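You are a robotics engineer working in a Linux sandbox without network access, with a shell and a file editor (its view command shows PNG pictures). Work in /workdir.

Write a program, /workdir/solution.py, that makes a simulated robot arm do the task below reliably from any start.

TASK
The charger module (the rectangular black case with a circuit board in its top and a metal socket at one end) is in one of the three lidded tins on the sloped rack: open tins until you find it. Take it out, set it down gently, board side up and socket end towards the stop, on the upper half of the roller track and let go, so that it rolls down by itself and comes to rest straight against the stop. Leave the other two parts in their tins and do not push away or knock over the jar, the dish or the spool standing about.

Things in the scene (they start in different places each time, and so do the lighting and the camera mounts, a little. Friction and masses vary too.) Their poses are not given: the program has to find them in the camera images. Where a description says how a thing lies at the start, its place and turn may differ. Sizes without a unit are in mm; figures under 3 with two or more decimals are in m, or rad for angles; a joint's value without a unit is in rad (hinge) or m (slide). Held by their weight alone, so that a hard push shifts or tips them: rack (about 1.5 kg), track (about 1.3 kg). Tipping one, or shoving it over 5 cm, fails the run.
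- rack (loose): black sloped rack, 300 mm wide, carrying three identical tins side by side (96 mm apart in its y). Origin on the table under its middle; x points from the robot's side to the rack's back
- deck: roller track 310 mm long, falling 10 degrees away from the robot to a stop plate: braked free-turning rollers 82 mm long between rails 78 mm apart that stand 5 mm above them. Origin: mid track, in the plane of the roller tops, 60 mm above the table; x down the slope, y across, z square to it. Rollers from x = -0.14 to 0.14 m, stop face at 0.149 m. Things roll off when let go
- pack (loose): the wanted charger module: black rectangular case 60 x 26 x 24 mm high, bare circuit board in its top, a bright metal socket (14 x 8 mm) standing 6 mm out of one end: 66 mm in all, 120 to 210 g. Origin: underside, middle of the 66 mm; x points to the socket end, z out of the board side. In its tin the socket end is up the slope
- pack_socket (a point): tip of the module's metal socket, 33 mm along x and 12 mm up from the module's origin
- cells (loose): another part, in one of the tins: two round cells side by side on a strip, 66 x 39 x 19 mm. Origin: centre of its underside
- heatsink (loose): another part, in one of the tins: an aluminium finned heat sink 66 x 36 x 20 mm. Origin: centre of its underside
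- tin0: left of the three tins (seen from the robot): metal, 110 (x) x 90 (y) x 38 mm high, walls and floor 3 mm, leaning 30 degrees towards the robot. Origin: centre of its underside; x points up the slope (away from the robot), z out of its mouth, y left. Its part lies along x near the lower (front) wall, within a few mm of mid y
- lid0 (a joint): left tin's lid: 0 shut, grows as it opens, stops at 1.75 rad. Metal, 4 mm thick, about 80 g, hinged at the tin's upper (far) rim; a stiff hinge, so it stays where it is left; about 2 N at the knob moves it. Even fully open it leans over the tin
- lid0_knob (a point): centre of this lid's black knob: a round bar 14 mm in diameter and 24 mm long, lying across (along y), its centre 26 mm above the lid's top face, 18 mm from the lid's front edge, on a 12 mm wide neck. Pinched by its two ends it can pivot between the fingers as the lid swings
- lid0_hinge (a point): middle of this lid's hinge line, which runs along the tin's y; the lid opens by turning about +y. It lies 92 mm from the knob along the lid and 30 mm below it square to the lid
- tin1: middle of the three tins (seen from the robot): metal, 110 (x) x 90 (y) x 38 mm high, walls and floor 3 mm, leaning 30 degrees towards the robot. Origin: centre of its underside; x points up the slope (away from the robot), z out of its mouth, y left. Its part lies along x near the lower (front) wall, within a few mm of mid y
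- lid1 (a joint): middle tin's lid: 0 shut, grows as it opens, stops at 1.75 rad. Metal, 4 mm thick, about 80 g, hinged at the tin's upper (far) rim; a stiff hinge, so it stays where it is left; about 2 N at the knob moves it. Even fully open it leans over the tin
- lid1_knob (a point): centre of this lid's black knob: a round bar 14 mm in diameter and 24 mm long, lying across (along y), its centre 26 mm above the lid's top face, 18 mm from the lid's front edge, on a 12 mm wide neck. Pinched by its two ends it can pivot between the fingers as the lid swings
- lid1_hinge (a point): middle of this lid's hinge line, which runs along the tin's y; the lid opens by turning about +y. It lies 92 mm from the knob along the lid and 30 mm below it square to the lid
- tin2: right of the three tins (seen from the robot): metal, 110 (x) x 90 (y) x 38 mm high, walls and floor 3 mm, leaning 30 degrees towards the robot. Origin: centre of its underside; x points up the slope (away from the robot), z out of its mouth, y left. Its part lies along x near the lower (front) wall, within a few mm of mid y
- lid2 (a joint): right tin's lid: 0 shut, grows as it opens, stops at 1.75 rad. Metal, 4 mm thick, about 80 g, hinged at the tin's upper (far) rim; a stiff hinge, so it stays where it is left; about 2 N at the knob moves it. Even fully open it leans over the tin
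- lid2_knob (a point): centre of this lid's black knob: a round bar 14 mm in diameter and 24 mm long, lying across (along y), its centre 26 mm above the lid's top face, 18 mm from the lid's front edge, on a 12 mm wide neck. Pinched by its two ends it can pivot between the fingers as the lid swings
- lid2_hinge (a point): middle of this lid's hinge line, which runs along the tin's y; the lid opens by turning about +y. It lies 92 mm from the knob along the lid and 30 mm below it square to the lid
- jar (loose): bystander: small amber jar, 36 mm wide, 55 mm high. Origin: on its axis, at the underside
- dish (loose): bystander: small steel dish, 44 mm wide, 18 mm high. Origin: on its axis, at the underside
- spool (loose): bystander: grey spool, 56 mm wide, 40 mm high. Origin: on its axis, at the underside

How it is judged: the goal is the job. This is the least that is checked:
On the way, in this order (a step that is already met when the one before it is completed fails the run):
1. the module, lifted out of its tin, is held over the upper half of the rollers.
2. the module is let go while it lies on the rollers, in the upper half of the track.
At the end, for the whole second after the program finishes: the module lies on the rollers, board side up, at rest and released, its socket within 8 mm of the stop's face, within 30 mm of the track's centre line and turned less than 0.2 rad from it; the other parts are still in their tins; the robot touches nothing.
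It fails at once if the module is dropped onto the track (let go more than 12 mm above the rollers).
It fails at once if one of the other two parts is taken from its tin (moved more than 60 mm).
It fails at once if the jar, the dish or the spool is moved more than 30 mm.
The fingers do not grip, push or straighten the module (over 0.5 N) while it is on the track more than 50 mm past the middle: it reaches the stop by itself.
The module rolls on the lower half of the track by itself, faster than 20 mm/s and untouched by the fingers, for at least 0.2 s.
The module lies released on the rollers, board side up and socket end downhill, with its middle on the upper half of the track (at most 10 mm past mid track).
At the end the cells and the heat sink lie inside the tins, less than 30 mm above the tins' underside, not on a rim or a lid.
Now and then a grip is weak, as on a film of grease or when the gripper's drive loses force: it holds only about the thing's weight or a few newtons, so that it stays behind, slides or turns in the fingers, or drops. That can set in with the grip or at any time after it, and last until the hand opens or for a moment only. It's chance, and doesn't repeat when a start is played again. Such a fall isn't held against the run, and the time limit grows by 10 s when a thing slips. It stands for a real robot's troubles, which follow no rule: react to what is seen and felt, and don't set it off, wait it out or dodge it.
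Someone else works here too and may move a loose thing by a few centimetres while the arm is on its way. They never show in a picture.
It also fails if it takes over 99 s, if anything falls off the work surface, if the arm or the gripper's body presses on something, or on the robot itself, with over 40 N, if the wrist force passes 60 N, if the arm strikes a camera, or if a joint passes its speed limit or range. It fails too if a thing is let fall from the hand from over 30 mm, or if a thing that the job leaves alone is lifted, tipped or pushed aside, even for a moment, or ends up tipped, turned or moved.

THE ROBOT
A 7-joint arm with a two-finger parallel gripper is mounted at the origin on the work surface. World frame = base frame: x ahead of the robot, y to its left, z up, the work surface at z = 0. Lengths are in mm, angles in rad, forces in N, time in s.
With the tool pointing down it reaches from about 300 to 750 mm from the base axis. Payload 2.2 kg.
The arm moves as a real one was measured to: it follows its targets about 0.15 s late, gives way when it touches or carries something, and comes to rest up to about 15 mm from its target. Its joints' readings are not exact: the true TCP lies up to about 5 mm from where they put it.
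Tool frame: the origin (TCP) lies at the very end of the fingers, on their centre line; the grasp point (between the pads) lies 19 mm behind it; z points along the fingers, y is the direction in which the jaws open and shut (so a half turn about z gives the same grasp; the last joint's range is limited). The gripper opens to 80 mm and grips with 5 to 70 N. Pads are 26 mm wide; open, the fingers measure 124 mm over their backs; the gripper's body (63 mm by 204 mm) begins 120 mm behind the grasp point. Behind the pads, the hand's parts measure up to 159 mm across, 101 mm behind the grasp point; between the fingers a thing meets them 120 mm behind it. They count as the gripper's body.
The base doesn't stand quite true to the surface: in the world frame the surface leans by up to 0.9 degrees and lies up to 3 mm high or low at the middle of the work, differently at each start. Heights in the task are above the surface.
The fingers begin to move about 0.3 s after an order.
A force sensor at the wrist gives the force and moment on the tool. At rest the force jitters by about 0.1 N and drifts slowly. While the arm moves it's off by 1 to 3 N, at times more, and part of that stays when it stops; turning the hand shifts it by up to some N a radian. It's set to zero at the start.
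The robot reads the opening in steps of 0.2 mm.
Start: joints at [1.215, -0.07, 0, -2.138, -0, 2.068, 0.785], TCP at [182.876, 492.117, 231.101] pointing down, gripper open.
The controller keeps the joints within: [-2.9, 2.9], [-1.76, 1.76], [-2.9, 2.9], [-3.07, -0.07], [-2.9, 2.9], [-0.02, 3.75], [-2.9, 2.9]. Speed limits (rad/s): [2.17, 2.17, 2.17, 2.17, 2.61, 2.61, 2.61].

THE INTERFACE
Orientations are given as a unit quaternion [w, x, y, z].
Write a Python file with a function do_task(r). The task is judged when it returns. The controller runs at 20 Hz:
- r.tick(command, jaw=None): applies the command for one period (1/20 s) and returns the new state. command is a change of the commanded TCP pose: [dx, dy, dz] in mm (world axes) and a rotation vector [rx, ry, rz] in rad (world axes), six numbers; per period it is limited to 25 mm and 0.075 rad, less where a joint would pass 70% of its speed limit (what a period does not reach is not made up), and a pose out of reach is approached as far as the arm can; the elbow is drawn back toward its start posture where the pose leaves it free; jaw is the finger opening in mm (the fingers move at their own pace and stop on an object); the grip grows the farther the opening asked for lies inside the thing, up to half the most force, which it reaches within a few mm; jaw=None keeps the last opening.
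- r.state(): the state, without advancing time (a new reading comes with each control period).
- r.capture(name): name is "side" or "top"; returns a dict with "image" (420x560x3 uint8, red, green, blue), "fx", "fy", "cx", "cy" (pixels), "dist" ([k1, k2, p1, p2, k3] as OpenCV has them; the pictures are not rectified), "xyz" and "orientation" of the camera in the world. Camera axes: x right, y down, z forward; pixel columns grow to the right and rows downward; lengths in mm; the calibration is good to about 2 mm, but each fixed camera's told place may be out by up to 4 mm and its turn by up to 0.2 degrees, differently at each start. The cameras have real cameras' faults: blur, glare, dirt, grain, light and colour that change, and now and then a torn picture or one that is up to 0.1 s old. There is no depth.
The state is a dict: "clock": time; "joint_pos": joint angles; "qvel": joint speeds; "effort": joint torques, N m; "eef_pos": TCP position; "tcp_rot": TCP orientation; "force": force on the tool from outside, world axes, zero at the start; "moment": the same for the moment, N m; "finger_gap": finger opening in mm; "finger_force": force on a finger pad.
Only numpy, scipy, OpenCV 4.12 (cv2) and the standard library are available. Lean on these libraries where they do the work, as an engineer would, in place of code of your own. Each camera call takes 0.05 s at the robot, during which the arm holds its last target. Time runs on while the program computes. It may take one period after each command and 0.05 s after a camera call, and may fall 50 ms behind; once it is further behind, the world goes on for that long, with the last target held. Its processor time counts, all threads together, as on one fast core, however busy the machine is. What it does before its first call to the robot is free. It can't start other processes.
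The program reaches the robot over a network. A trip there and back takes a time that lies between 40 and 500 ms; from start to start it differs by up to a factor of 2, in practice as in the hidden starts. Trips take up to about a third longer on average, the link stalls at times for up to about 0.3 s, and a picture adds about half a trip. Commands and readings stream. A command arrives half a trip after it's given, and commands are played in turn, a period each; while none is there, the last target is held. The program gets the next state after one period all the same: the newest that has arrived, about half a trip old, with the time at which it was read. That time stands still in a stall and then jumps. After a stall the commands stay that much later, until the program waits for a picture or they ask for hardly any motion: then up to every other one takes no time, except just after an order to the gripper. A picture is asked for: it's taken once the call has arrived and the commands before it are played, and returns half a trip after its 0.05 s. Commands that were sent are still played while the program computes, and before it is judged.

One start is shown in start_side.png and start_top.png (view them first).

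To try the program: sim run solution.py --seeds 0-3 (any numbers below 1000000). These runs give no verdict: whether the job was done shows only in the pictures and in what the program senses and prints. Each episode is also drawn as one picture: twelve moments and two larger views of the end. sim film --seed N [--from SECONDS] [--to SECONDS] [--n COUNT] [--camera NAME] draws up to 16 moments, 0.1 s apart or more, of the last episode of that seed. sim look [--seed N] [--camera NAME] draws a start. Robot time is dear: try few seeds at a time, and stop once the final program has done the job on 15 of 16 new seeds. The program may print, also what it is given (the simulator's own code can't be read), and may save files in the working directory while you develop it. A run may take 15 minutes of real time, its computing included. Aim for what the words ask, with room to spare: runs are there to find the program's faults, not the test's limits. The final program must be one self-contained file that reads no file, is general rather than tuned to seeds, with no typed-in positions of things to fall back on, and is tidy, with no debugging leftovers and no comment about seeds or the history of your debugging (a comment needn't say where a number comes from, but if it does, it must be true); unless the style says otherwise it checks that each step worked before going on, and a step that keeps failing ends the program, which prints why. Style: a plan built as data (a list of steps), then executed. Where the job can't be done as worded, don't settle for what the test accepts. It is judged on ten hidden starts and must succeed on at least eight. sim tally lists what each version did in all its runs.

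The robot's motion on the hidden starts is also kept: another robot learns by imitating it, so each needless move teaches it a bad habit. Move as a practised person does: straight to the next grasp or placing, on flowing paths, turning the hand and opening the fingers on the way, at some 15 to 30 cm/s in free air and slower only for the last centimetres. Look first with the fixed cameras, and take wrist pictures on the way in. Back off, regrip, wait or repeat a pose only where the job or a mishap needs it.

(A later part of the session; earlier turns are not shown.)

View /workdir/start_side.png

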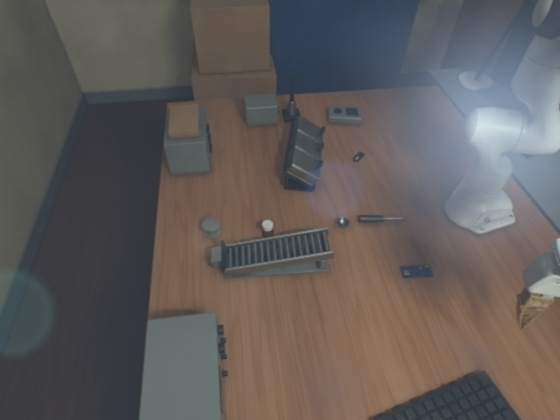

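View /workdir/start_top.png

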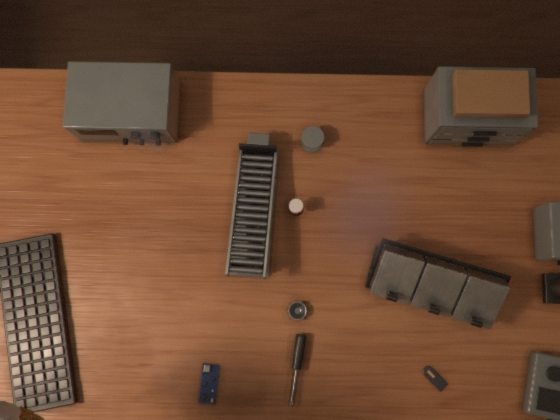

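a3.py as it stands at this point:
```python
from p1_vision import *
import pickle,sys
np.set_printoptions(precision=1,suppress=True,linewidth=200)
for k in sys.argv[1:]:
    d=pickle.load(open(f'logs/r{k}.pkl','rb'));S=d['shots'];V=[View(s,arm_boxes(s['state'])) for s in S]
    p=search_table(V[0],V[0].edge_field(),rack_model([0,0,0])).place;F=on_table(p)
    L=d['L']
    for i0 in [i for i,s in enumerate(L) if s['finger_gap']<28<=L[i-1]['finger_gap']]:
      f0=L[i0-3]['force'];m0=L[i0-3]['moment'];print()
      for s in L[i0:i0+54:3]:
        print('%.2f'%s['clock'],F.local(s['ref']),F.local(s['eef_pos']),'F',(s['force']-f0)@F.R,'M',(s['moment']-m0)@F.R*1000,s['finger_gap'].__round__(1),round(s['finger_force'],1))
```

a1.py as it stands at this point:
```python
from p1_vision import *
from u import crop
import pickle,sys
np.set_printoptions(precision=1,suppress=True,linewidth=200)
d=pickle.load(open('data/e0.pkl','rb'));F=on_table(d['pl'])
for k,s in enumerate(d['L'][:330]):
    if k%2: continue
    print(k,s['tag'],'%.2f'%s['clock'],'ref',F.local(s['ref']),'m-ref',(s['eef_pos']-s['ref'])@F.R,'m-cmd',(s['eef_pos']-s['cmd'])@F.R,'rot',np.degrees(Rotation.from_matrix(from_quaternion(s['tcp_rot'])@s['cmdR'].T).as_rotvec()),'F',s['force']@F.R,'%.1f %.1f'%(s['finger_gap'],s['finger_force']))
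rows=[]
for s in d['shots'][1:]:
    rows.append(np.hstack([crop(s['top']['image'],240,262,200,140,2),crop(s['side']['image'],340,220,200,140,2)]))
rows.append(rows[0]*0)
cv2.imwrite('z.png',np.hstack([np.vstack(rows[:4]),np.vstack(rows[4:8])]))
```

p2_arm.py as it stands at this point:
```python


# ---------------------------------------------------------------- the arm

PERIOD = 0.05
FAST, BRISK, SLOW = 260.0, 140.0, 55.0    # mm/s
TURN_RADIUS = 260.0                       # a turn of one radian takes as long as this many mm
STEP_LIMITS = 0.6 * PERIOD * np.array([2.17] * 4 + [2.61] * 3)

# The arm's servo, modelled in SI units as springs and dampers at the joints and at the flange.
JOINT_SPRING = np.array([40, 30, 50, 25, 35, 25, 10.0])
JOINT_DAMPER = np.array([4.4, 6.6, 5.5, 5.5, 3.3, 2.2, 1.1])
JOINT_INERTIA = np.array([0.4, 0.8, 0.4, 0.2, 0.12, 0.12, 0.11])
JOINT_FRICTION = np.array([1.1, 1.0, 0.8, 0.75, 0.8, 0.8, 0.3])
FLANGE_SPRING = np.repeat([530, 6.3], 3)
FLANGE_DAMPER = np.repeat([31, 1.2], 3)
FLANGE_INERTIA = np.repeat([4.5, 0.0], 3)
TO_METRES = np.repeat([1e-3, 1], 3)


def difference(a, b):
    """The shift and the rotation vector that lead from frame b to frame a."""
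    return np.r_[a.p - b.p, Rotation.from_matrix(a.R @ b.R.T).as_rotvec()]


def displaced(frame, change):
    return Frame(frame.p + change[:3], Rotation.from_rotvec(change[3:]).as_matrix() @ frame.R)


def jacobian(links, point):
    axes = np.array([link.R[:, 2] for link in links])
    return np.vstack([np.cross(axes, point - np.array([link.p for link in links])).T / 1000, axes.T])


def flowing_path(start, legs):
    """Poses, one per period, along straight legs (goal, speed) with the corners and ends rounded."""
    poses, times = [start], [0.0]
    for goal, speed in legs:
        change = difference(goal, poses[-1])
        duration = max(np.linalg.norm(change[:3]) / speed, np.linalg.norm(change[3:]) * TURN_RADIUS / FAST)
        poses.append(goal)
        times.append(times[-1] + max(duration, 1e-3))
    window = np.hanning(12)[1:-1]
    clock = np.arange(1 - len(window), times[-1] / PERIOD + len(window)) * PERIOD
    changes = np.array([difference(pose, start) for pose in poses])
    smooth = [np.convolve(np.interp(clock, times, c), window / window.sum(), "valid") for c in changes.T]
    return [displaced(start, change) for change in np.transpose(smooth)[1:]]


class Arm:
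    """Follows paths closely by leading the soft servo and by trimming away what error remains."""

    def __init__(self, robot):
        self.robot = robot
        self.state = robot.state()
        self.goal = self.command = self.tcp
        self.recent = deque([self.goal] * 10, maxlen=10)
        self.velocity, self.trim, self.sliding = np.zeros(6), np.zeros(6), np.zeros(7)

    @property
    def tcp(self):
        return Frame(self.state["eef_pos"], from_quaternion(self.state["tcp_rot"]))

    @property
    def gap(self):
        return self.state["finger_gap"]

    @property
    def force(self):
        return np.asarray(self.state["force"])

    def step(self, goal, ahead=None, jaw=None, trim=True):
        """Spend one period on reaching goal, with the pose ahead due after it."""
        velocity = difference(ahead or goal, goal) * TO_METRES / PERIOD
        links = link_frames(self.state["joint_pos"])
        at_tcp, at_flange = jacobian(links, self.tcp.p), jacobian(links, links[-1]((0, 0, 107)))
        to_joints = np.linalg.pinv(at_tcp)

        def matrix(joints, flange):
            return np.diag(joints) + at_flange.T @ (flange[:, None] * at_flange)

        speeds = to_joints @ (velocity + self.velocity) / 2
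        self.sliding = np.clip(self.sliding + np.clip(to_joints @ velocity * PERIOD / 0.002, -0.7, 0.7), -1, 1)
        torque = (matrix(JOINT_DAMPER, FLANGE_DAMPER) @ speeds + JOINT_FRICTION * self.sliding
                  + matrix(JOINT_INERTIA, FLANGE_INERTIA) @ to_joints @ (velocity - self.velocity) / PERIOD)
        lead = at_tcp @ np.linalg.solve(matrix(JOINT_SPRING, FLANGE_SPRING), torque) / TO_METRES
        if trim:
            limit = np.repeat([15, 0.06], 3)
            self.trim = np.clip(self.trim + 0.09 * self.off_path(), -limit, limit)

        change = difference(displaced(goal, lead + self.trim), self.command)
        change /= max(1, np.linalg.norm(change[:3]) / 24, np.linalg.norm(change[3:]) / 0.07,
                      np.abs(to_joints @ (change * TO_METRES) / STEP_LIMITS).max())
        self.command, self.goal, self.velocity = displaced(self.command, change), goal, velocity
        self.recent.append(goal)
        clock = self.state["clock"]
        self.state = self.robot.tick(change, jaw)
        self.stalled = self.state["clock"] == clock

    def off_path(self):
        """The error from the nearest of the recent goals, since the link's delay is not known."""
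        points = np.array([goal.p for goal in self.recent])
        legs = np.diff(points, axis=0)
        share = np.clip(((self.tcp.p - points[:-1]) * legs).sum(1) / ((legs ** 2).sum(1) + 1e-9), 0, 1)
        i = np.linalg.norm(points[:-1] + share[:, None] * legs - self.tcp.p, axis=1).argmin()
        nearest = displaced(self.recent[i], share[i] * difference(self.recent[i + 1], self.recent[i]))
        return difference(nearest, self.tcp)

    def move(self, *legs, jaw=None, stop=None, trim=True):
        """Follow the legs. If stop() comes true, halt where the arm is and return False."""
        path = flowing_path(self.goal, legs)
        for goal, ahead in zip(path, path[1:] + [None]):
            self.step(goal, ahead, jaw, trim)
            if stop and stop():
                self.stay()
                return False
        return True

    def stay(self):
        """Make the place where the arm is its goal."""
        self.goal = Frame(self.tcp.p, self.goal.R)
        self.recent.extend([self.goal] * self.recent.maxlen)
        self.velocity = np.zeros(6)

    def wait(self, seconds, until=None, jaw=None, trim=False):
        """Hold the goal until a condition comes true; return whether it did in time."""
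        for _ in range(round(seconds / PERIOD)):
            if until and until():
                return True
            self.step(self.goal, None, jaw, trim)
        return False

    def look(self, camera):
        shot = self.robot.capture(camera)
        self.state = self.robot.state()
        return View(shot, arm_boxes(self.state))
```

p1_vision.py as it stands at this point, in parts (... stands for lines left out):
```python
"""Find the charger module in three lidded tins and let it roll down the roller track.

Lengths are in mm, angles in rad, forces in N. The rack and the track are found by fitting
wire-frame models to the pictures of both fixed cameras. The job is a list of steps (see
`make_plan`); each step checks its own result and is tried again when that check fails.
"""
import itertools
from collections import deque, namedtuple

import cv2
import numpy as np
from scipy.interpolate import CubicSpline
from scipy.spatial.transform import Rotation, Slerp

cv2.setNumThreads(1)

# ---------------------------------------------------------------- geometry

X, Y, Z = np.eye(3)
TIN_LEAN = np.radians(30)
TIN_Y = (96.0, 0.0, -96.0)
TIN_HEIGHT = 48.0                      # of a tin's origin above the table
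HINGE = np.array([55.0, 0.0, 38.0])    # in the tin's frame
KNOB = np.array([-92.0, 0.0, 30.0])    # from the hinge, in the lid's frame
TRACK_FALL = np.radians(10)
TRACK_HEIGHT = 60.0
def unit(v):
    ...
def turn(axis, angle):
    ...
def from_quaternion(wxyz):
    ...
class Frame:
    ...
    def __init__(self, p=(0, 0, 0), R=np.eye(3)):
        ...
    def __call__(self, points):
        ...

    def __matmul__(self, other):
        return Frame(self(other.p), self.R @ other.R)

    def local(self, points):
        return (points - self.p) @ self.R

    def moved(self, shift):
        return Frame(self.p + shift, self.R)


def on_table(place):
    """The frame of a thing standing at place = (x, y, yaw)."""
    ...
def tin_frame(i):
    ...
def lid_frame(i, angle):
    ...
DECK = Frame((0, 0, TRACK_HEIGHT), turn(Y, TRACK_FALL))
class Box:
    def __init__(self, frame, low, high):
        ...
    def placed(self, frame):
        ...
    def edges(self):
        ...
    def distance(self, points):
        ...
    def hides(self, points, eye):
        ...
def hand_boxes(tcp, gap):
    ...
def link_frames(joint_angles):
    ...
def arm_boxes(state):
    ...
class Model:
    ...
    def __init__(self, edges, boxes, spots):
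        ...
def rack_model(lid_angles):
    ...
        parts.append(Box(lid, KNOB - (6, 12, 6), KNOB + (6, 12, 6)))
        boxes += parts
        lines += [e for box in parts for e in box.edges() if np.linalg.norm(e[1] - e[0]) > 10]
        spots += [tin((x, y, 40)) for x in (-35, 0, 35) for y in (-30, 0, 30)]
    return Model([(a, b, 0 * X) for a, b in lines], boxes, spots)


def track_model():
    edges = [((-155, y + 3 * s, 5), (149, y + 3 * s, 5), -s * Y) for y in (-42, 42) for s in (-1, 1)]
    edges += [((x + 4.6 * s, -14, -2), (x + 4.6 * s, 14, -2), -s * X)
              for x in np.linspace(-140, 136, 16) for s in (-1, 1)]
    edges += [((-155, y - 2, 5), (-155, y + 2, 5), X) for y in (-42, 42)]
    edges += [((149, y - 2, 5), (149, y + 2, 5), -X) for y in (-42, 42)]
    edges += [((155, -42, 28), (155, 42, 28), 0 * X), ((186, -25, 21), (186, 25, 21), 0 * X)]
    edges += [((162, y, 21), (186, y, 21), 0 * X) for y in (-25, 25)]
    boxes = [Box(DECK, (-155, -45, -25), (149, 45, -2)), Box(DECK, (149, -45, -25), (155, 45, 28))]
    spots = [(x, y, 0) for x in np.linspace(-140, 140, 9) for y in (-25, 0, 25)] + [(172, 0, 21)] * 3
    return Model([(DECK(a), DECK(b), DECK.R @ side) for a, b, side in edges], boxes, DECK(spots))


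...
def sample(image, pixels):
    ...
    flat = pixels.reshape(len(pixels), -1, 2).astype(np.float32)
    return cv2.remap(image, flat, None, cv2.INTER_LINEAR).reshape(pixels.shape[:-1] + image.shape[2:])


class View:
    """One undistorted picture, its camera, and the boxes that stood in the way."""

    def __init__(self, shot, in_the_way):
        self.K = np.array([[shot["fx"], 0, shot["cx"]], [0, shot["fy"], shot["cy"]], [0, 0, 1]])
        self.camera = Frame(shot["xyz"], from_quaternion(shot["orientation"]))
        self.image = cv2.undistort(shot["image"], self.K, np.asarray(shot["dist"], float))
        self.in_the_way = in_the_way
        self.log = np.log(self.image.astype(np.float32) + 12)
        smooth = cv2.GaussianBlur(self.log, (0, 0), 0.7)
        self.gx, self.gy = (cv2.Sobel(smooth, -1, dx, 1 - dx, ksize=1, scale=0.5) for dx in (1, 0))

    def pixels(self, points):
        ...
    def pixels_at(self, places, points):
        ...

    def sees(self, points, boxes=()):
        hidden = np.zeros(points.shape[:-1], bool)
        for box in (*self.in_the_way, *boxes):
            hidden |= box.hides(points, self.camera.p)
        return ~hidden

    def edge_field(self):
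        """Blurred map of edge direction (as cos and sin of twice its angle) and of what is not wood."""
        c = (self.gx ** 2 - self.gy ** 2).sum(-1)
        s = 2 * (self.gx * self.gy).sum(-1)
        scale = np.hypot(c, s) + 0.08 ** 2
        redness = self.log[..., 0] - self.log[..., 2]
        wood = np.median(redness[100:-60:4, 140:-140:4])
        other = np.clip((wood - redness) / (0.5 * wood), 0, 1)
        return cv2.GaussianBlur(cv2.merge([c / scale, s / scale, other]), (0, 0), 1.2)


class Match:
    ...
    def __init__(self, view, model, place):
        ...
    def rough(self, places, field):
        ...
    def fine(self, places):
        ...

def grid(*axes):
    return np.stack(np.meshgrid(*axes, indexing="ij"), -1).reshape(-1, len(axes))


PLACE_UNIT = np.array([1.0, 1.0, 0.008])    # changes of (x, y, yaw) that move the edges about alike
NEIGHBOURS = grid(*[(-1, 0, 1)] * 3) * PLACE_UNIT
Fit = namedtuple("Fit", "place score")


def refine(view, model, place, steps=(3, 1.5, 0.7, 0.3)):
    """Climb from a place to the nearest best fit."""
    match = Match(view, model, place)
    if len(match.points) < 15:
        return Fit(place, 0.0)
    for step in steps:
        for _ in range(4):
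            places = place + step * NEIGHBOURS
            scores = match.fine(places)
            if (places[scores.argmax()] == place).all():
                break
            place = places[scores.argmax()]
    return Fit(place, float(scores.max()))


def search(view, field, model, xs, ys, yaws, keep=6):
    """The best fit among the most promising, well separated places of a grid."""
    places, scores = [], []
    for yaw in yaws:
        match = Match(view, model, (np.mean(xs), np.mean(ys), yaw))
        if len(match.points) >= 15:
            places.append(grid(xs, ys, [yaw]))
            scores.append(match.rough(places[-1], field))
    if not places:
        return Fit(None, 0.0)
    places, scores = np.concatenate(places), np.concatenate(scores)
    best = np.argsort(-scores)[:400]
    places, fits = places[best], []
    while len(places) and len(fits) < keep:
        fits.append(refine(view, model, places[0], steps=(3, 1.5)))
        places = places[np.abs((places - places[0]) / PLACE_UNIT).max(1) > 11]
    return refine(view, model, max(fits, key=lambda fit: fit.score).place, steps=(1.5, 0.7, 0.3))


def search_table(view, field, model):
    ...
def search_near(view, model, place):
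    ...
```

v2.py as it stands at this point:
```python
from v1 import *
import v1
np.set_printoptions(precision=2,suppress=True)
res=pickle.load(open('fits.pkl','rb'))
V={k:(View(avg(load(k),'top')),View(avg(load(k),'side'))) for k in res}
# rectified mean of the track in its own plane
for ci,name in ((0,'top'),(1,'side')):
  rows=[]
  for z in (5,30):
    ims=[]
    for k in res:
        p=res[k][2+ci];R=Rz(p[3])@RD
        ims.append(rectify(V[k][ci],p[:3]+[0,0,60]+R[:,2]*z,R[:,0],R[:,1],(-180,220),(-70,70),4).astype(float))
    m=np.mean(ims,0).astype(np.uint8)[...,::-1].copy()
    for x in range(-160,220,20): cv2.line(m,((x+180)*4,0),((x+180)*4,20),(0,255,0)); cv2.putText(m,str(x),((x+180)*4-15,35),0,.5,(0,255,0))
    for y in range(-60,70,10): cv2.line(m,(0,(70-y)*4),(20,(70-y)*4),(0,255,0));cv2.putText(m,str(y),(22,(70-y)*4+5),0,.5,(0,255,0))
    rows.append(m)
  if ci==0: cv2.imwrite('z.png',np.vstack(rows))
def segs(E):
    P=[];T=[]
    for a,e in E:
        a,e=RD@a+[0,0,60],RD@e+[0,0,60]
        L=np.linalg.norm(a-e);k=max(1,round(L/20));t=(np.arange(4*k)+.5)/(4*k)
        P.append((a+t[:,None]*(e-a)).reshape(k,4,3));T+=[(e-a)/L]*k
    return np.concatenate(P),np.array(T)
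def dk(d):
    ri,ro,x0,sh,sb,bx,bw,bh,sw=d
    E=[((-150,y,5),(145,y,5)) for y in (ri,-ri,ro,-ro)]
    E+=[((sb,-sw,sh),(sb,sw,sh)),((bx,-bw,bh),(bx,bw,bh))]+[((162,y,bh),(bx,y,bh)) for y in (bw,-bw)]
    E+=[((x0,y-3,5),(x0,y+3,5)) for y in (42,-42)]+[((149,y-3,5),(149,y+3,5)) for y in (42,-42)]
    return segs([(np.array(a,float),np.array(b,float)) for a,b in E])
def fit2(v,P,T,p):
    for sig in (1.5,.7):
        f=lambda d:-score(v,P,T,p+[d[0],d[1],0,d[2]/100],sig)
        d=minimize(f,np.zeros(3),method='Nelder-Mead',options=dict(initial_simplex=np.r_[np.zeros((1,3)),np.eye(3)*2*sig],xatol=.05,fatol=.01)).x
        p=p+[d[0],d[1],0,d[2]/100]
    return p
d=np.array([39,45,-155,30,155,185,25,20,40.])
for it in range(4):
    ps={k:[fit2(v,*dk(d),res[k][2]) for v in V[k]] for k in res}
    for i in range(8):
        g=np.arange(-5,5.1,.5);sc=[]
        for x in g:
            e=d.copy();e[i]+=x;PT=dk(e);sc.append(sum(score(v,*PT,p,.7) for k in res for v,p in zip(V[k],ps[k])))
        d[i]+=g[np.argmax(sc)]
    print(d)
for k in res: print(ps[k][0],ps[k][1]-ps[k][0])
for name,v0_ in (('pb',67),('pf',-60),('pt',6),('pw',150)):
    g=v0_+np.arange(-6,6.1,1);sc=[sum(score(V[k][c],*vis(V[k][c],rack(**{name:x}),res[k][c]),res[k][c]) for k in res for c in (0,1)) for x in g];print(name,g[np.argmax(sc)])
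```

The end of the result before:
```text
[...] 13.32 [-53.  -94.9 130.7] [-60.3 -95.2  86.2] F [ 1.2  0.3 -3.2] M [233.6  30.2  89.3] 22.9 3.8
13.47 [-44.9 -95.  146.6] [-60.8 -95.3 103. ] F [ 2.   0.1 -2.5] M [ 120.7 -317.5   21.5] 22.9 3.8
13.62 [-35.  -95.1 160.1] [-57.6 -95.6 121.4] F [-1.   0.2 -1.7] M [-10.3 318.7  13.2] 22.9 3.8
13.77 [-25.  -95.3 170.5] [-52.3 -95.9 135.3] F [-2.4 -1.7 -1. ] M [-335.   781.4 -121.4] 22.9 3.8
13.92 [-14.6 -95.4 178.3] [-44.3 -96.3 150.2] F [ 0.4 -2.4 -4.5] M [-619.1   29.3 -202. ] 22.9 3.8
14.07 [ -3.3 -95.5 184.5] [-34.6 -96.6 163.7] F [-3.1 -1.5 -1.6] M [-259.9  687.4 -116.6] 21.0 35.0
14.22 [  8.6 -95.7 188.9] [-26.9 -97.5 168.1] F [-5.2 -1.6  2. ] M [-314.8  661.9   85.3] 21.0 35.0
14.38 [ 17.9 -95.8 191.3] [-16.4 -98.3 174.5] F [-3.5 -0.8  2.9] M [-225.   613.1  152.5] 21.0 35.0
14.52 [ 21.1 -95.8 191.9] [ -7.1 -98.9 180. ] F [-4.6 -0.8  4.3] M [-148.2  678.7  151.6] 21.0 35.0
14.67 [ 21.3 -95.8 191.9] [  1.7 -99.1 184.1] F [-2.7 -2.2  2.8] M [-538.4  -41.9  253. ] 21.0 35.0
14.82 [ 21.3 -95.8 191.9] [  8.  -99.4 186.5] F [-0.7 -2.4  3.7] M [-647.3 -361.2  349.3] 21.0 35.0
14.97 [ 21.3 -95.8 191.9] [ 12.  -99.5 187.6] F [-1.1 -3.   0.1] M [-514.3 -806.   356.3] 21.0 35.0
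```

```bash
cd /workdir; cat > a4.py <<'E'
from p1_vision import *
import pickle,time
np.set_printoptions(precision=2,suppress=True,linewidth=200)
def lid_model(i,angle):
    lid=lid_frame(i,angle);boxes=[Box(lid,(-110,-45,0),(0,45,4)),Box(lid,KNOB-(6,12,6),KNOB+(6,12,6))]
    c=lid([(0,-45,4),(-110,-45,4),(-110,45,4),(0,45,4)])
    lines=list(itertools.pairwise(c))+[lid([KNOB+(x,y,z) for y in(-12,12)]) for x,z in ((6,6),(-6,6),(6,-6),(-6,-6))]
    return Model([(a,b,0*X) for a,b in lines],boxes,[])
rows=[]
def go(V,p,ang,tag):
    f=search_near(V,rack_model(ang),p);F=on_table(f.place);out=[]
    for i in range(3):
        t=time.process_time();A=np.arange(0,1.76,.035);sc=np.array([Match(V,lid_model(i,a),f.place).fine(f.place[None])[0] for a in A]);t=time.process_time()-t
        b=sc.argmax();out.append(f'{A[b]:.2f}({sc[b]:.2f}/{sc[abs(A-A[b])>.2].max():.2f}@{A[abs(A-A[b])>.2][sc[abs(A-A[b])>.2].argmax()]:.2f})')
    print(tag,ang,*out,round(t,3))
    if ang[2] and ang[1]:
        row=[]
        for i in range(3):
            g=grid(np.arange(16,-54,-1.),np.arange(40,-41,-1.),[27]).reshape(70,81,3);P=(F@tin_frame(i))(g);px=V.pixels(P)
            l=sample(cv2.GaussianBlur(V.log,(0,0),.7),px);ok=V.sees(P,[b.placed(F) for b in rack_model(ang).boxes if b.half[2]<3])
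            b=l[...,2]-(l[...,0]+l[...,1])/2;b-=np.median(b[ok]);print('   ',i,np.percentile(b[ok],[90,97]),(b[ok]>.25).sum(),ok.sum())
            row+=[sample(V.image,px)[...,::-1],np.dstack([np.clip(b*300+50,0,255)]*2+[np.clip(b*300+50,0,255)*ok]).astype(np.uint8)]
        rows.append(cv2.resize(np.hstack(row),None,fx=3,fy=3))
for k in range(6):
    d=pickle.load(open(f'logs/r{k}.pkl','rb'));S=d['shots'];V=[View(s,arm_boxes(s['state'])) for s in S]
    p=search_table(V[0],V[0].edge_field(),rack_model([0,0,0])).place
    for j,ang in (((3,[1.6,0,0]),(7,[1.5]*3)) if k<4 else ((2,[1.7,0,0]),(3,[1.7,0,1.7]))): go(V[j],p,ang,k)
d=pickle.load(open('data/e0.pkl','rb'))
for j,ang in ((3,[1.6,0,0]),(5,[.6,1.6,0]),(7,[.6,.6,0])):
    s=d['shots'][j];go(View(s['top'],arm_boxes(s['state'])),d['pl'],ang,'e0')
cv2.imwrite('z.png',np.vstack(rows))
E
python3 a4.py
```

View /workdir/z.png

```text
0 [1.6, 0, 0] 1.54(0.49/0.39@1.26) 0.00(0.34/0.30@1.19) 0.00(0.44/0.35@0.32) 0.023
0 [1.5, 1.5, 1.5] 1.51(0.48/0.34@1.23) 1.58(0.40/0.35@1.16) 1.47(0.43/0.42@0.00) 0.023
    0 [0.03 0.04] 0 2046
    1 [0.28 0.43] 293 2072
    2 [0.03 0.04] 0 2224
1 [1.6, 0, 0] 1.51(0.63/0.46@0.00) 0.00(0.46/0.33@1.16) 0.00(0.47/0.28@0.21) 0.024
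1 [1.5, 1.5, 1.5] 1.47(0.62/0.53@0.00) 1.58(0.52/0.40@1.19) 1.47(0.56/0.32@1.19) 0.023
    0 [0.19 0.22] 0 1847
    1 [0.02 0.04] 0 2086
    2 [0.01 0.02] 0 2068
2 [1.6, 0, 0] 1.47(0.45/0.44@0.00) 0.04(0.40/0.33@0.67) 0.00(0.55/0.43@0.28) 0.023
2 [1.5, 1.5, 1.5] 1.47(0.39/0.39@0.00) 1.61(0.40/0.38@0.00) 0.00(0.53/0.45@1.44) 0.023
    0 [0.02 0.04] 0 4838
    1 [0.2  0.28] 276 4841
    2 [0.02 0.03] 0 4862
3 [1.6, 0, 0] 0.00(0.56/0.51@1.09) 0.00(0.63/0.48@0.25) 0.00(0.60/0.32@0.21) 0.023
3 [1.5, 1.5, 1.5] 0.00(0.55/0.51@1.09) 0.00(0.50/0.44@1.61) 1.40(0.43/0.33@0.00) 0.023
    0 [0.34 0.41] 713 4293
    1 [0.02 0.02] 0 4357
    2 [0.02 0.03] 0 4397
4 [1.7, 0, 0] 0.04(0.68/0.64@0.25) 0.00(0.64/0.48@0.28) 0.00(0.58/0.34@0.21) 0.024
4 [1.7, 0, 1.7] 0.00(0.63/0.57@1.68) 0.00(0.62/0.44@0.21) 0.00(0.43/0.40@1.61) 0.024
5 [1.7, 0, 0] 1.68(0.55/0.48@0.00) 0.00(0.48/0.29@0.21) 0.00(0.48/0.28@0.21) 0.024
5 [1.7, 0, 1.7] 1.68(0.60/0.53@0.00) 0.00(0.51/0.32@0.25) 1.65(0.49/0.37@0.00) 0.023
e0 [1.6, 0, 0] 0.95(0.41/0.28@1.16) 0.04(0.43/0.33@0.39) 0.00(0.60/0.50@0.25) 0.024
e0 [0.6, 1.6, 0] 1.09(0.32/0.20@0.00) 0.91(0.39/0.37@0.07) 0.00(0.58/0.53@0.95) 0.024
e0 [0.6, 0.6, 0] 0.84(0.29/0.26@0.28) 0.77(0.39/0.34@0.56) 0.88(0.48/0.46@0.11) 0.028
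```

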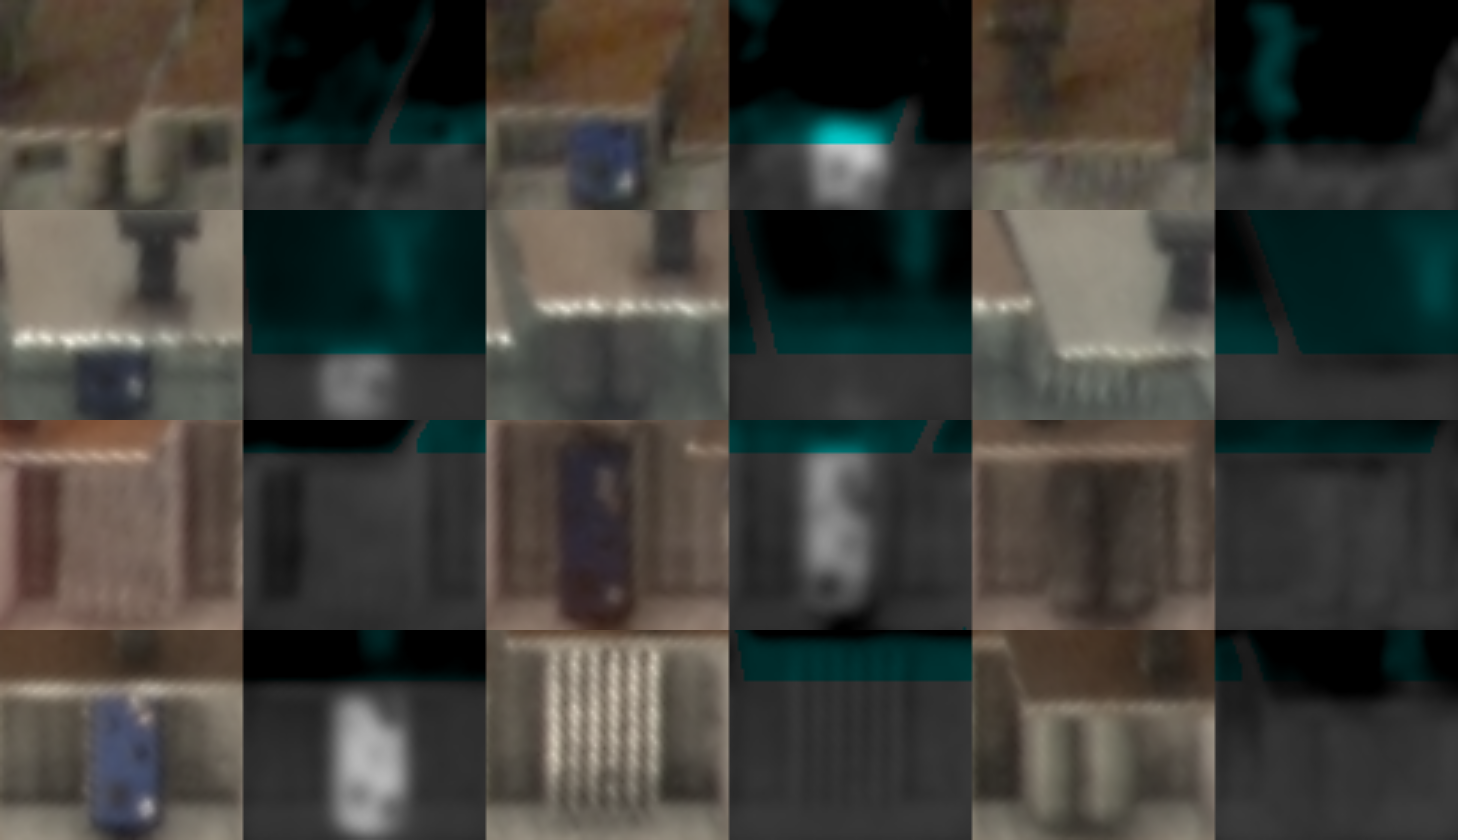

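```bash
cd /workdir; python3 - <<'E'
s=open('p2_arm.py').read()
s=s.replace('''    def move(self, *legs, jaw=None, stop=None, trim=True):
        """Follow the legs. If stop() comes true, halt where the arm is and return False."""
        path = flowing_path(self.goal, legs)
        for goal, ahead in zip(path, path[1:] + [None]):
            self.step(goal, ahead, jaw, trim)
''','''    def move(self, *legs, jaw=None, last_jaw=None, stop=None, trim=True):
        """Follow the legs. If stop() comes true, halt where the arm is and return False.

        last_jaw is ordered just early enough for the fingers to start as the arm arrives.
        """
        path = flowing_path(self.goal, legs)
        for k, (goal, ahead) in enumerate(zip(path, path[1:] + [None])):
            self.step(goal, ahead, last_jaw if last_jaw and k >= len(path) - 2 else jaw, trim)
''')
s=s.replace('''        clock = self.state["clock"]
''','').replace('''        self.stalled = self.state["clock"] == clock
''','')
s=s.replace('''    @property
    def force(self):''','''    @property
    def grip(self):
        return self.state["finger_force"]

    @property
    def force(self):''')
s=s.replace('''    def look(self, camera):''','''    def bump_guard(self):
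        """A test that comes true when the open fingers run into something."""
        before = self.force
        return lambda: self.grip > 2.5 or np.linalg.norm(self.force - before) > 8

    def look(self, camera):''')
open('p2_arm.py','w').write(s)
E
cat > p3_job.py <<'E'


# ---------------------------------------------------------------- what is known of the scene

class Failed(Exception):
    """A step did not work. It is tried again, or else the step named by resume_at."""

    def __init__(self, reason, resume_at=None):
        super().__init__(reason)
        self.resume_at = resume_at


class Thing:
    """The rack or the track. Each camera has its own small error, so each has its own fit."""

    SIDE_SHARE = np.array([0.45, 0.2, 0.2])    # the side camera tells x as well as the top one, y less well
    GOOD_FIT = 0.33

    def __init__(self, name, model, top, field, side):
        fit = search_table(top, field, model)
        if fit.score < self.GOOD_FIT:
            raise Failed(f"the {name} is not to be seen")
        self.name, self.model, self.place = name, model, fit.place
        other = search_near(side, model, fit.place)
        agree = other.score > 0.28 and np.abs((other.place - fit.place) / PLACE_UNIT).max() < 15
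        self.side_offset = other.place - fit.place if agree else np.zeros(3)
        self.correction = self.SIDE_SHARE * self.side_offset

    @property
    def frame(self):
        """Where the arm is to find the thing."""
        return on_table(self.place + self.correction)

    def seen_by(self, view):
        """Where the thing is in a view's pictures."""
        return self.place + (self.side_offset if view.name == "side" else 0)

    def boxes(self):
        return [box.placed(self.frame) for box in self.model.boxes]

    def follow(self, *views):
        """Find the thing again, in case it was moved; return how far it was."""
        def support(shift):
            fits = [refine(view, self.model, self.seen_by(view) + shift, steps=(1.5, 0.7, 0.3)) for view in views]
            weights = np.array([fit.edges for fit in fits]) + 1e-6
            shifts = [fit.place - self.seen_by(view) for view, fit in zip(views, fits)]
            return np.average([fit.score for fit in fits], weights=weights), np.average(shifts, 0, weights)

        found = [(search_near(view, self.model, self.seen_by(view)), view) for view in views]
        score, shift = support(np.zeros(3))
        for fit, view in found:
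            if fit.score > 0:
                other_score, other_shift = support(fit.place - self.seen_by(view))
                if other_score > score + 0.04:
                    score, shift = other_score, other_shift
        print(f"   dbg {self.name} score {score:.2f} shift {shift.round(3)}", [(round(f.score,2), f.edges) for f, v in found])
        if score < self.GOOD_FIT - 0.05:
            raise Failed(f"the {self.name} cannot be found again")
        self.place = self.place + shift
        return np.abs(shift / PLACE_UNIT).max()


def lid_angle(view, place, i, low, high):
    """The angle of lid i, between two bounds, that fits the view best."""
    angles = np.arange(max(low, 0), min(high, 1.75) + 0.01, 0.035)
    scores = [Match(view, lid_model(i, angle), place).fine(place[None])[0] for angle in angles]
    return float(angles[np.argmax(scores)])


def board_in_tin(view, rack, i):
    """How blue the part in open tin i is against the tin, and how far it lies from mid y."""
    frame = on_table(rack.seen_by(view))
    ys = np.arange(-36, 37.0)
    points = (frame @ tin_frame(i))(grid(np.arange(-48, 6.0), ys, [27])).reshape(-1, len(ys), 3)
    lids = [box.placed(frame) for k in range(3) if rack.lids[k] for box in lid_model(k, rack.lids[k] - 0.06).boxes]
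    rows = view.sees(points[:, np.abs(ys) < 20], lids).all(1)
    if rows.sum() < 8:
        raise Failed("the inside of the tin cannot be seen")
    profile = sample(view.blueness(), view.pixels(points[rows])).mean(0)
    stripes = np.convolve(profile, np.ones(23) / 23, "same")
    best = np.where(np.abs(ys) <= 16, stripes, -np.inf).argmax()
    return stripes[best] - np.median(profile[np.abs(ys - ys[best]) > 15]), ys[best]


# ---------------------------------------------------------------- the job

KNOB_TILT = np.radians(10)     # tilts are of the wrist towards the robot
LOOK_TILT = np.radians(20)
LID_OPEN = 1.70
LID_OPEN_ENOUGH = 1.52
KNOB_JAW, KNOB_PINCH = 54.0, 22.3    # a light pinch lets the knob pivot without dragging the rack
MODULE_JAW, MODULE_GRIP, MODULE_LOOSE = 41.0, 12.0, 24.6
MODULE_IN_TIN = np.array([-22.0, 0.0, 3.0])    # middle of the case's underside
TIP_HEIGHT = 8.0               # of the fingertips above the module's underside
BLUE = 0.09


def hand(frame, tilt):
    """The hand pointing down into a frame, its jaws along the frame's y, its wrist tilted to -x."""
    return frame.R @ turn(Y, -tilt) @ np.diag([1.0, -1.0, -1.0])


def backed(pose, distance):
    return pose.moved(-distance * pose.R[:, 2])


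def reach_margin(pose):
    """How far the wrist is from where the elbow is quite folded or quite straight."""
    stretch = np.linalg.norm(pose((-88, 0, -312)) - (0, 0, 333))
    return min(stretch - 205, 715 - stretch)


class Job:
    def __init__(self, robot):
        self.arm = Arm(robot)
        self.rack = self.track = None
        self.order = ()          # the tins, in the order in which they are opened
        self.tin = None          # the tin that holds the module
        self.module = None       # the frame at the middle of the underside of the module's case
        self.held = None         # the hand's pose in that frame
        self.place_x = None      # where along the track the module is set down

    # -- looking

    def survey(self):
        top, side = self.arm.look("top"), self.arm.look("side")
        field = top.edge_field()
        self.rack = Thing("rack", rack_model([0, 0, 0]), top, field, side)
        self.rack.lids = [0.0, 0.0, 0.0]
        side.in_the_way += self.rack.boxes()
        self.track = Thing("track", track_model(), top, field, side)
        # Starting at the far end leaves no open lid between the module and the track.
        self.order = (2, 1, 0) if self.rack.frame.local(self.track.frame.p)[1] > 0 else (0, 1, 2)
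        print("   dbg", self.rack.place, self.rack.side_offset, self.track.place, self.track.side_offset)

    def set_lid(self, i, angle):
        self.rack.lids[i] = angle
        self.rack.model = rack_model(self.rack.lids)

    def look_pose(self, i):
        """In front of tin i, out of the top camera's way and in line with the part."""
        return Frame(self.rack.frame((-95, TIN_Y[i], 168)), hand(self.rack.frame, LOOK_TILT))

    # -- the lids

    def knob_pose(self, i, angle):
        frame = self.rack.frame
        return backed(Frame((frame @ lid_frame(i, angle))(KNOB), hand(frame, KNOB_TILT)), -12)

    def over_lid(self, i):
        """Two poses that lead from above the knob of lid i over its edge to the front."""
        frame, angle = self.rack.frame, self.rack.lids[i]
        knob, edge = lid_frame(i, angle)([KNOB, (-110, 0, 4)])
        height = max(edge[2] + 30, knob[2] + 32)
        return [Frame(frame((knob[0] - 8, TIN_Y[i], height)), hand(frame, KNOB_TILT)),
                Frame(frame((min(edge[0] - 42, knob[0] - 8), TIN_Y[i], height)), hand(frame, np.radians(14)))]

    def pinch_knob(self, i, fresh):
        arm, angle = self.arm, self.rack.lids[i]
        way = [(pose, FAST) for pose in self.over_lid(i)[::-1]] if angle else [(backed(self.knob_pose(i, 0), 45), FAST)]
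        if not fresh:
            arm.move(*way, jaw=KNOB_JAW)
            moved = self.rack.follow(arm.look("top"))
            way = [(backed(self.knob_pose(i, angle), 45), BRISK)] if moved > 6 else []
        pose = self.knob_pose(i, angle)
        if arm.move(*way, (pose, 90), jaw=KNOB_JAW, last_jaw=KNOB_PINCH, stop=arm.bump_guard()):
            arm.wait(0.25, trim=True)
            arm.wait(1.5, until=lambda: arm.gap < 24.5)
            arm.wait(0.15)
            if arm.gap < 26 and arm.wait(0.3, until=lambda: arm.grip > 1):
                across = self.rack.frame.R[:, 1]
                self.rack.correction[:2] += across[:2] * ((arm.tcp.p - pose.p) @ across)
                print("   dbg knob", (arm.tcp.p - pose.p) @ self.rack.frame.R, arm.gap, arm.grip)
                return
        arm.wait(1.0, until=lambda: arm.gap > 30, jaw=KNOB_JAW)
        arm.move((backed(arm.goal, 45), BRISK))
        raise Failed("the fingers did not get hold of the knob")

    def swing_lid(self, i):
        """Carry the pinched knob round the hinge, let go and draw back; return the angle last felt."""
        arm, start = self.arm, self.rack.lids[i]
        arm.stay()
        offset = arm.goal.p - self.knob_pose(i, start).p
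        angles = np.linspace(start, LID_OPEN, 60)
        arc = [self.knob_pose(i, angle).moved(offset) for angle in angles]
        felt = deque([True] * 4, maxlen=4)

        def lost():
            felt.append(arm.grip > 0.3)
            if felt[-1]:
                self.rack.lids[i] = angles[np.argmin([np.linalg.norm(pose.p - arm.tcp.p) for pose in arc])]
            return not any(felt)

        if arm.move(*[(pose, 125) for pose in arc[4::5]], last_jaw=46, stop=lost, trim=False):
            arm.wait(1.0, until=lambda: lost() or arm.gap > 23.5)
        arm.wait(1.0, until=lambda: arm.gap > 27, jaw=46)
        above, front = self.over_lid(i)
        arm.move((above, BRISK), (front, FAST), (self.look_pose(i), FAST))
        return self.rack.lids[i]

    def open_tin(self, n, first_try):
        i = self.order[n]
        self.pinch_knob(i, fresh=n > 0 and first_try)
        felt = self.swing_lid(i)
        self.set_lid(i, felt)
        self.view = self.arm.look("top")
        self.rack.follow(self.view)
        if felt < LID_OPEN_ENOUGH:
            self.set_lid(i, lid_angle(self.view, self.rack.place, i, felt - 0.4, felt + 0.05))
            raise Failed("the knob slipped out of the fingers")
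        print("   dbg lid", felt, lid_angle(self.view, self.rack.place, i, felt - 0.4, felt + 0.1))

    def look_inside(self, n, first_try):
        i = self.order[n]
        if not first_try:
            self.view = self.arm.look("top")
        blue, y = board_in_tin(self.view, self.rack, i)
        print("   dbg blue", i, blue, y)
        if blue > BLUE:
            self.tin = i
            self.module = tin_frame(i) @ Frame(MODULE_IN_TIN + y * Y)
        elif n == 2:
            raise Failed("the module was not seen in any tin")

    # -- the module

    def on_track(self, x, height=0.0):
        """The hand's pose when the module it holds is at a height above the rollers."""
        return self.track.frame @ DECK @ Frame((x, 0, height)) @ self.held

    def clearance(self, poses):
        """The least distance between the rack and the hand with the module, over some poses."""
        points = self.rack.frame(self.rack.model.points.reshape(-1, 3))
        load = Box(self.held.inverse(), (-30, -13, 0), (36, 13, 24))
        boxes = hand_boxes(Frame(), MODULE_JAW) + [load]
        local = np.array([pose.local(points) for pose in poses])
        return min(box.distance(local).min() for box in boxes)

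    def choose_hold(self, module):
        """The lean of the hand on the module, and the spot on the track, that leave the arm most room."""
        def room(choice):
            lean, x = choice
            self.held = Frame(TIP_HEIGHT * Z, hand(Frame(), lean))
            grasp = module @ self.held
            reach = min(reach_margin(pose) for pose in (backed(grasp, 80), self.on_track(x), self.on_track(x, 50)))
            return (min(reach, 30) + 2 * min(self.clearance([self.on_track(x), self.on_track(x, 50)]), 25)
                    - 10 * abs(lean + 0.14) - 0.03 * abs(x + 85))

        lean, self.place_x = max(itertools.product((-0.24, -0.14, -0.05, 0.04), (-105, -85, -60, -40)), key=room)
        print("   dbg hold", lean, self.place_x, room((lean, self.place_x)))
        self.held = Frame(TIP_HEIGHT * Z, hand(Frame(), lean))

    def holding(self):
        return 19 < self.arm.gap < 29

    def grasp(self, first_try):
        arm = self.arm
        module = self.rack.frame @ self.module
        self.choose_hold(module)
        pose = module @ self.held
        arrived = arm.move((pose.moved(52 * module.R[:, 2]), 200), (pose, SLOW + 15), jaw=MODULE_JAW,
                           last_jaw=MODULE_GRIP, stop=arm.bump_guard())
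        arm.wait(0.2, trim=True)
        print("   dbg grasp", arrived, module.local(arm.tcp.p), arm.grip)
        arm.wait(1.5, until=lambda: arm.grip > 20 or arm.gap < 17, jaw=MODULE_GRIP)
        print("   dbg grasp", module.local(arm.tcp.p), arm.gap, arm.grip)
        self.held = Frame((0, 0, module.local(arm.tcp.p)[2]), self.held.R)
        if not self.holding():
            raise Failed("no module")

    def way_to_track(self, start):
        """The shortest way from start to above the track that keeps clear of the rack."""
        frame, end = self.rack.frame, self.on_track(self.place_x, 40)
        a, b = frame.local(start.p), frame.local(end.p)
        turning = Slerp([0, 1], Rotation.from_matrix([start.R, end.R]))
        ways = []
        for x, z, share in itertools.product((a[0], -85, -115), (130, 160), (0.6, 0.3)):
            first = np.array([min(x, a[0]), a[1], max(z, a[2])])
            corner = np.array([min(x, b[0]), a[1] + 0.8 * (b[1] - a[1]), max(z, a[2])])
            for way in ([Frame(frame(first), start.R), end],
                        [Frame(frame(first), start.R), Frame(frame(corner), turning(share).as_matrix()), end]):
                changes = [difference(q, p) for p, q in itertools.pairwise([start] + way)]
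                ways.append((sum(np.linalg.norm(c[:3]) for c in changes), way))
        best = None
        for _, way in sorted(ways, key=lambda entry: entry[0]):
            poses = [displaced(p, u * difference(q, p)) for p, q in itertools.pairwise(way) for u in np.linspace(0, 1, 12)]
            room = min(self.clearance(poses), min(map(reach_margin, way)) + 10)
            if best is None or room > best[0] + 1:
                best = room, way
            if room > 22:
                break
        print("   dbg way", best[0], [frame.local(p.p).round() for p in best[1]])
        return best[1]

    def carry(self, first_try):
        arm = self.arm
        arm.stay()
        lifted = arm.goal.moved((self.rack.frame @ tin_frame(self.tin)).R @ (8, 0, 50))
        way = self.way_to_track(lifted)
        if not arm.move((lifted, 110), *[(pose, FAST) for pose in way], stop=lambda: not self.holding()):
            raise Failed("the module slipped out of the fingers")

    def set_down(self, first_try):
        arm = self.arm
        top, side = arm.look("top"), arm.look("side")
        side.in_the_way += self.rack.boxes()
        moved = self.track.follow(top, side)
        way = [(self.on_track(self.place_x, 35), BRISK)] if moved > 6 else []
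        up, before = self.track.frame.R @ DECK.R[:, 2], arm.force
        missed = arm.move(*way, (self.on_track(self.place_x, 10), 90), (self.on_track(self.place_x, -18), 28),
                          stop=lambda: (arm.force - before) @ up > 3 or not self.holding(), trim=False)
        print("   dbg down", missed, (arm.tcp.p - self.on_track(self.place_x).p) @ self.track.frame.R @ DECK.R)

    def let_go(self, first_try):
        arm = self.arm
        arm.wait(1.5, until=lambda: arm.gap > 31, jaw=48)
        rise = arm.goal.moved(45 * Z)
        away = Frame(self.track.frame((self.place_x - 90, 0, rise.p[2] + 50)), hand(self.track.frame, 0.1))
        arm.move((rise, BRISK), (away, FAST))

    def watch(self, first_try):
        for _ in range(4):
            self.arm.look("top"); self.arm.look("side")
            self.arm.wait(0.4)


Step = namedtuple("Step", "name action needed tries", defaults=(lambda: True, 3))


def make_plan(job):
    plan = [Step("find the rack and the track", lambda first_try: job.survey())]
    for n, which in enumerate(("first", "second", "third")):
        plan += [Step(f"open the {which} tin", partial(job.open_tin, n), lambda: job.tin is None, 4),
                 Step(f"look into the {which} tin", partial(job.look_inside, n), lambda: job.tin is None)]
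    return plan + [Step("grasp the module", job.grasp, tries=1),
                   Step("carry it to the track", job.carry, tries=1),
                   Step("set it down", job.set_down),
                   Step("let go", job.let_go),
                   Step("watch it reach the stop", job.watch)]


def do_task(r):
    job = Job(r)
    plan = make_plan(job)
    failures = Counter()
    k = 0
    while k < len(plan):
        step = plan[k]
        try:
            if step.needed():
                print(f"{job.arm.state['clock']:5.1f} s  {step.name}")
                step.action(failures[k] == 0)
            k += 1
        except Failed as failure:
            failures[k] += 1
            print(f"         failed: {failure}")
            if failures[k] >= step.tries:
                print(f"Giving up: could not {step.name}: {failure}.")
                return
    print("Done.")
E
python3 - <<'E'
s=open('p1_vision.py').read()
s=s.replace('from collections import deque, namedtuple','from collections import Counter, deque, namedtuple\nfrom functools import partial').replace('from scipy.interpolate import CubicSpline\n','')
s=s.replace('''    def moved(self, shift):''','''    def inverse(self):
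        return Frame(-self.p @ self.R, self.R.T)

    def moved(self, shift):''')
s=s.replace('''def track_model():''','''def lid_model(i, angle):
    lid = lid_frame(i, angle)
    lines = list(itertools.pairwise(lid([(0, -45, 4), (-110, -45, 4), (-110, 45, 4), (0, 45, 4)])))
    lines += [lid([KNOB + (x, -12, z), KNOB + (x, 12, z)]) for x in (-6, 6) for z in (-6, 6)]
    boxes = [Box(lid, (-110, -45, 0), (0, 45, 4)), Box(lid, KNOB - (6, 12, 6), KNOB + (6, 12, 6))]
    return Model([(a, b, 0 * X) for a, b in lines], boxes, [])


def track_model():''')
s=s.replace('def __init__(self, shot, in_the_way):\n','def __init__(self, shot, in_the_way, name=""):\n        self.name = name\n')
s=s.replace('''    def edge_field(self):''','''    def blueness(self):
        return self.log[..., 2] - self.log[..., :2].mean(-1)

    def edge_field(self):''')
s=s.replace('"place score")','"place score edges")').replace('Fit(place, 0.0)','Fit(place, 0.0, 0)').replace('Fit(None, 0.0)','Fit(None, 0.0, 0)').replace('float(scores.max()))','float(scores.max()), len(match.points))')
open('p1_vision.py','w').write(s)
s=open('p2_arm.py').read()
open('p2_arm.py','w').write(s.replace('arm_boxes(self.state))','arm_boxes(self.state), camera)'))
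E
cat > mk.sh <<'E'
cat p1_vision.py p2_arm.py p3_job.py > solution.py
(cat solution.py; echo "np.set_printoptions(precision=2,suppress=True)"; cat logger.py) > ex.py
E
sh mk.sh; sim run ex.py --seeds 3-4
```

```text
seed 3: ran (34.48 s, 1.15 s of it while the program computed)
  peaks (forces smoothed over 0.04 s; joint_speed as a share of its limit): {'wrist_N': 4.51, 'joint_speed': 0.69}; upsets: ['track was moved 25 mm at 11.3 s']
  printed:
      0.0 s  find the rack and the track
       dbg [ 590.8  -114.5    -0.04] [-0.3   5.3  -0.01] [658.2  117.8   -0.13] [ 0.3   4.1  -0.02]
      0.3 s  open the first tin
       dbg rack score 0.60 shift [ 0.3  0.  -0. ] [(0.6, 116)]
       dbg knob [ 1.38 -0.96 -1.08] 22.401 5.226435586810112
       dbg rack score 0.54 shift [1.1  1.9  0.01] [(0.54, 159)]
       dbg lid 1.6711864406779662 1.6211864406779655
     10.4 s  look into the first tin
       dbg blue 2 0.02979133958401889 2.0
     10.4 s  open the second tin
       dbg knob [1.17 0.06 0.14] 22.401 5.225670039653778
       dbg rack score 0.52 shift [ 0.   0.8 -0. ] [(0.52, 174)]
       dbg lid 1.6711864406779662 1.5861864406779655
     16.5 s  look into the second tin
       dbg blue 1 0.0048525945647903135 -5.0
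     16.5 s  open the third tin
       dbg knob [ 0.42 -0.4   0.96] 22.401 5.225218757987022
       dbg rack score 0.49 shift [-0.3  0.   0. ] [(0.49, 185)]
       dbg lid 1.6423728813559322 1.5923728813559315
     22.5 s  look into the third tin
       dbg blue 0 0.33725292073643726 -1.0
     22.5 s  grasp the module
       dbg hold -0.14 -40 78.65
       dbg grasp True [0.06 0.24 8.53] 0.0
       dbg grasp [0.08 0.28 8.31] 23.598000000000003 34.989923536777496
     24.8 s  carry it to the track
       dbg way 32.94666251674809 [array([-85.,  95., 160.]), array([-85., 208., 160.]), array([ 27., 236., 115.])]
     26.9 s  set it down
       dbg track score 0.68 shift [-12.7  21.4  -0. ] [(0.0, 0), (0.68, 96)]
       dbg down False [-9.64  2.58  0.84]
     28.6 s  let go
     30.3 s  watch it reach the stop
    Done.
    log logs/r7.pkl
seed 4: ran (29.31 s, 1.11 s of it while the program computed)
  peaks (forces smoothed over 0.04 s; joint_speed as a share of its limit): {'wrist_N': 7.89, 'joint_speed': 0.56}
  printed:
      0.0 s  find the rack and the track
       dbg [590.3  303.     0.34] [0.7  0.3  0.01] [ 533.5  -316.3    -0.13] [5.6  3.   0.02]
      0.4 s  open the first tin
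       dbg rack score 0.58 shift [-0.3  0.   0. ] [(0.58, 108)]
       dbg knob [ 0.52 -0.56 -1.75] 22.572000000000003 5.065004155039787
       dbg rack score 0.54 shift [ 0.  -0.3  0. ] [(0.54, 142)]
       dbg lid 1.6135593220338984 1.6335593220338973
      9.4 s  look into the first tin
       dbg blue 0 0.015351985459742368 -10.0
      9.4 s  open the second tin
       dbg knob [0.56 0.52 1.73] 22.401 5.22193618118763
       dbg rack score 0.50 shift [-0.3   0.3  -0.01] [(0.5, 154)]
       dbg lid 1.6423728813559322 1.5923728813559315
     15.6 s  look into the second tin
       dbg blue 1 0.263877473042711 4.0
     15.6 s  grasp the module
       dbg hold -0.14 -85 80.0
       dbg grasp True [-0.4   1.09  8.67] 0.0
       dbg grasp [-0.15 -0.22  8.47] 23.769000000000002 34.99546006321907
     17.9 s  carry it to the track
       dbg way 32.535235180925035 [array([-43.,   4., 130.]), array([-323., -532.,  122.])]
     21.3 s  set it down
       dbg track score 0.52 shift [0.3 0.3 0. ] [(0.0, 0), (0.52, 96)]
       dbg down False [0.57 6.65 3.98]
     22.8 s  let go
     24.6 s  watch it reach the stop
    Done.
    log logs/r6.pkl
seed 3 drawn, picture: /workdir/pics/film_19_3.png
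seed 4 drawn, picture: /workdir/pics/film_19_4.png
2 run
```

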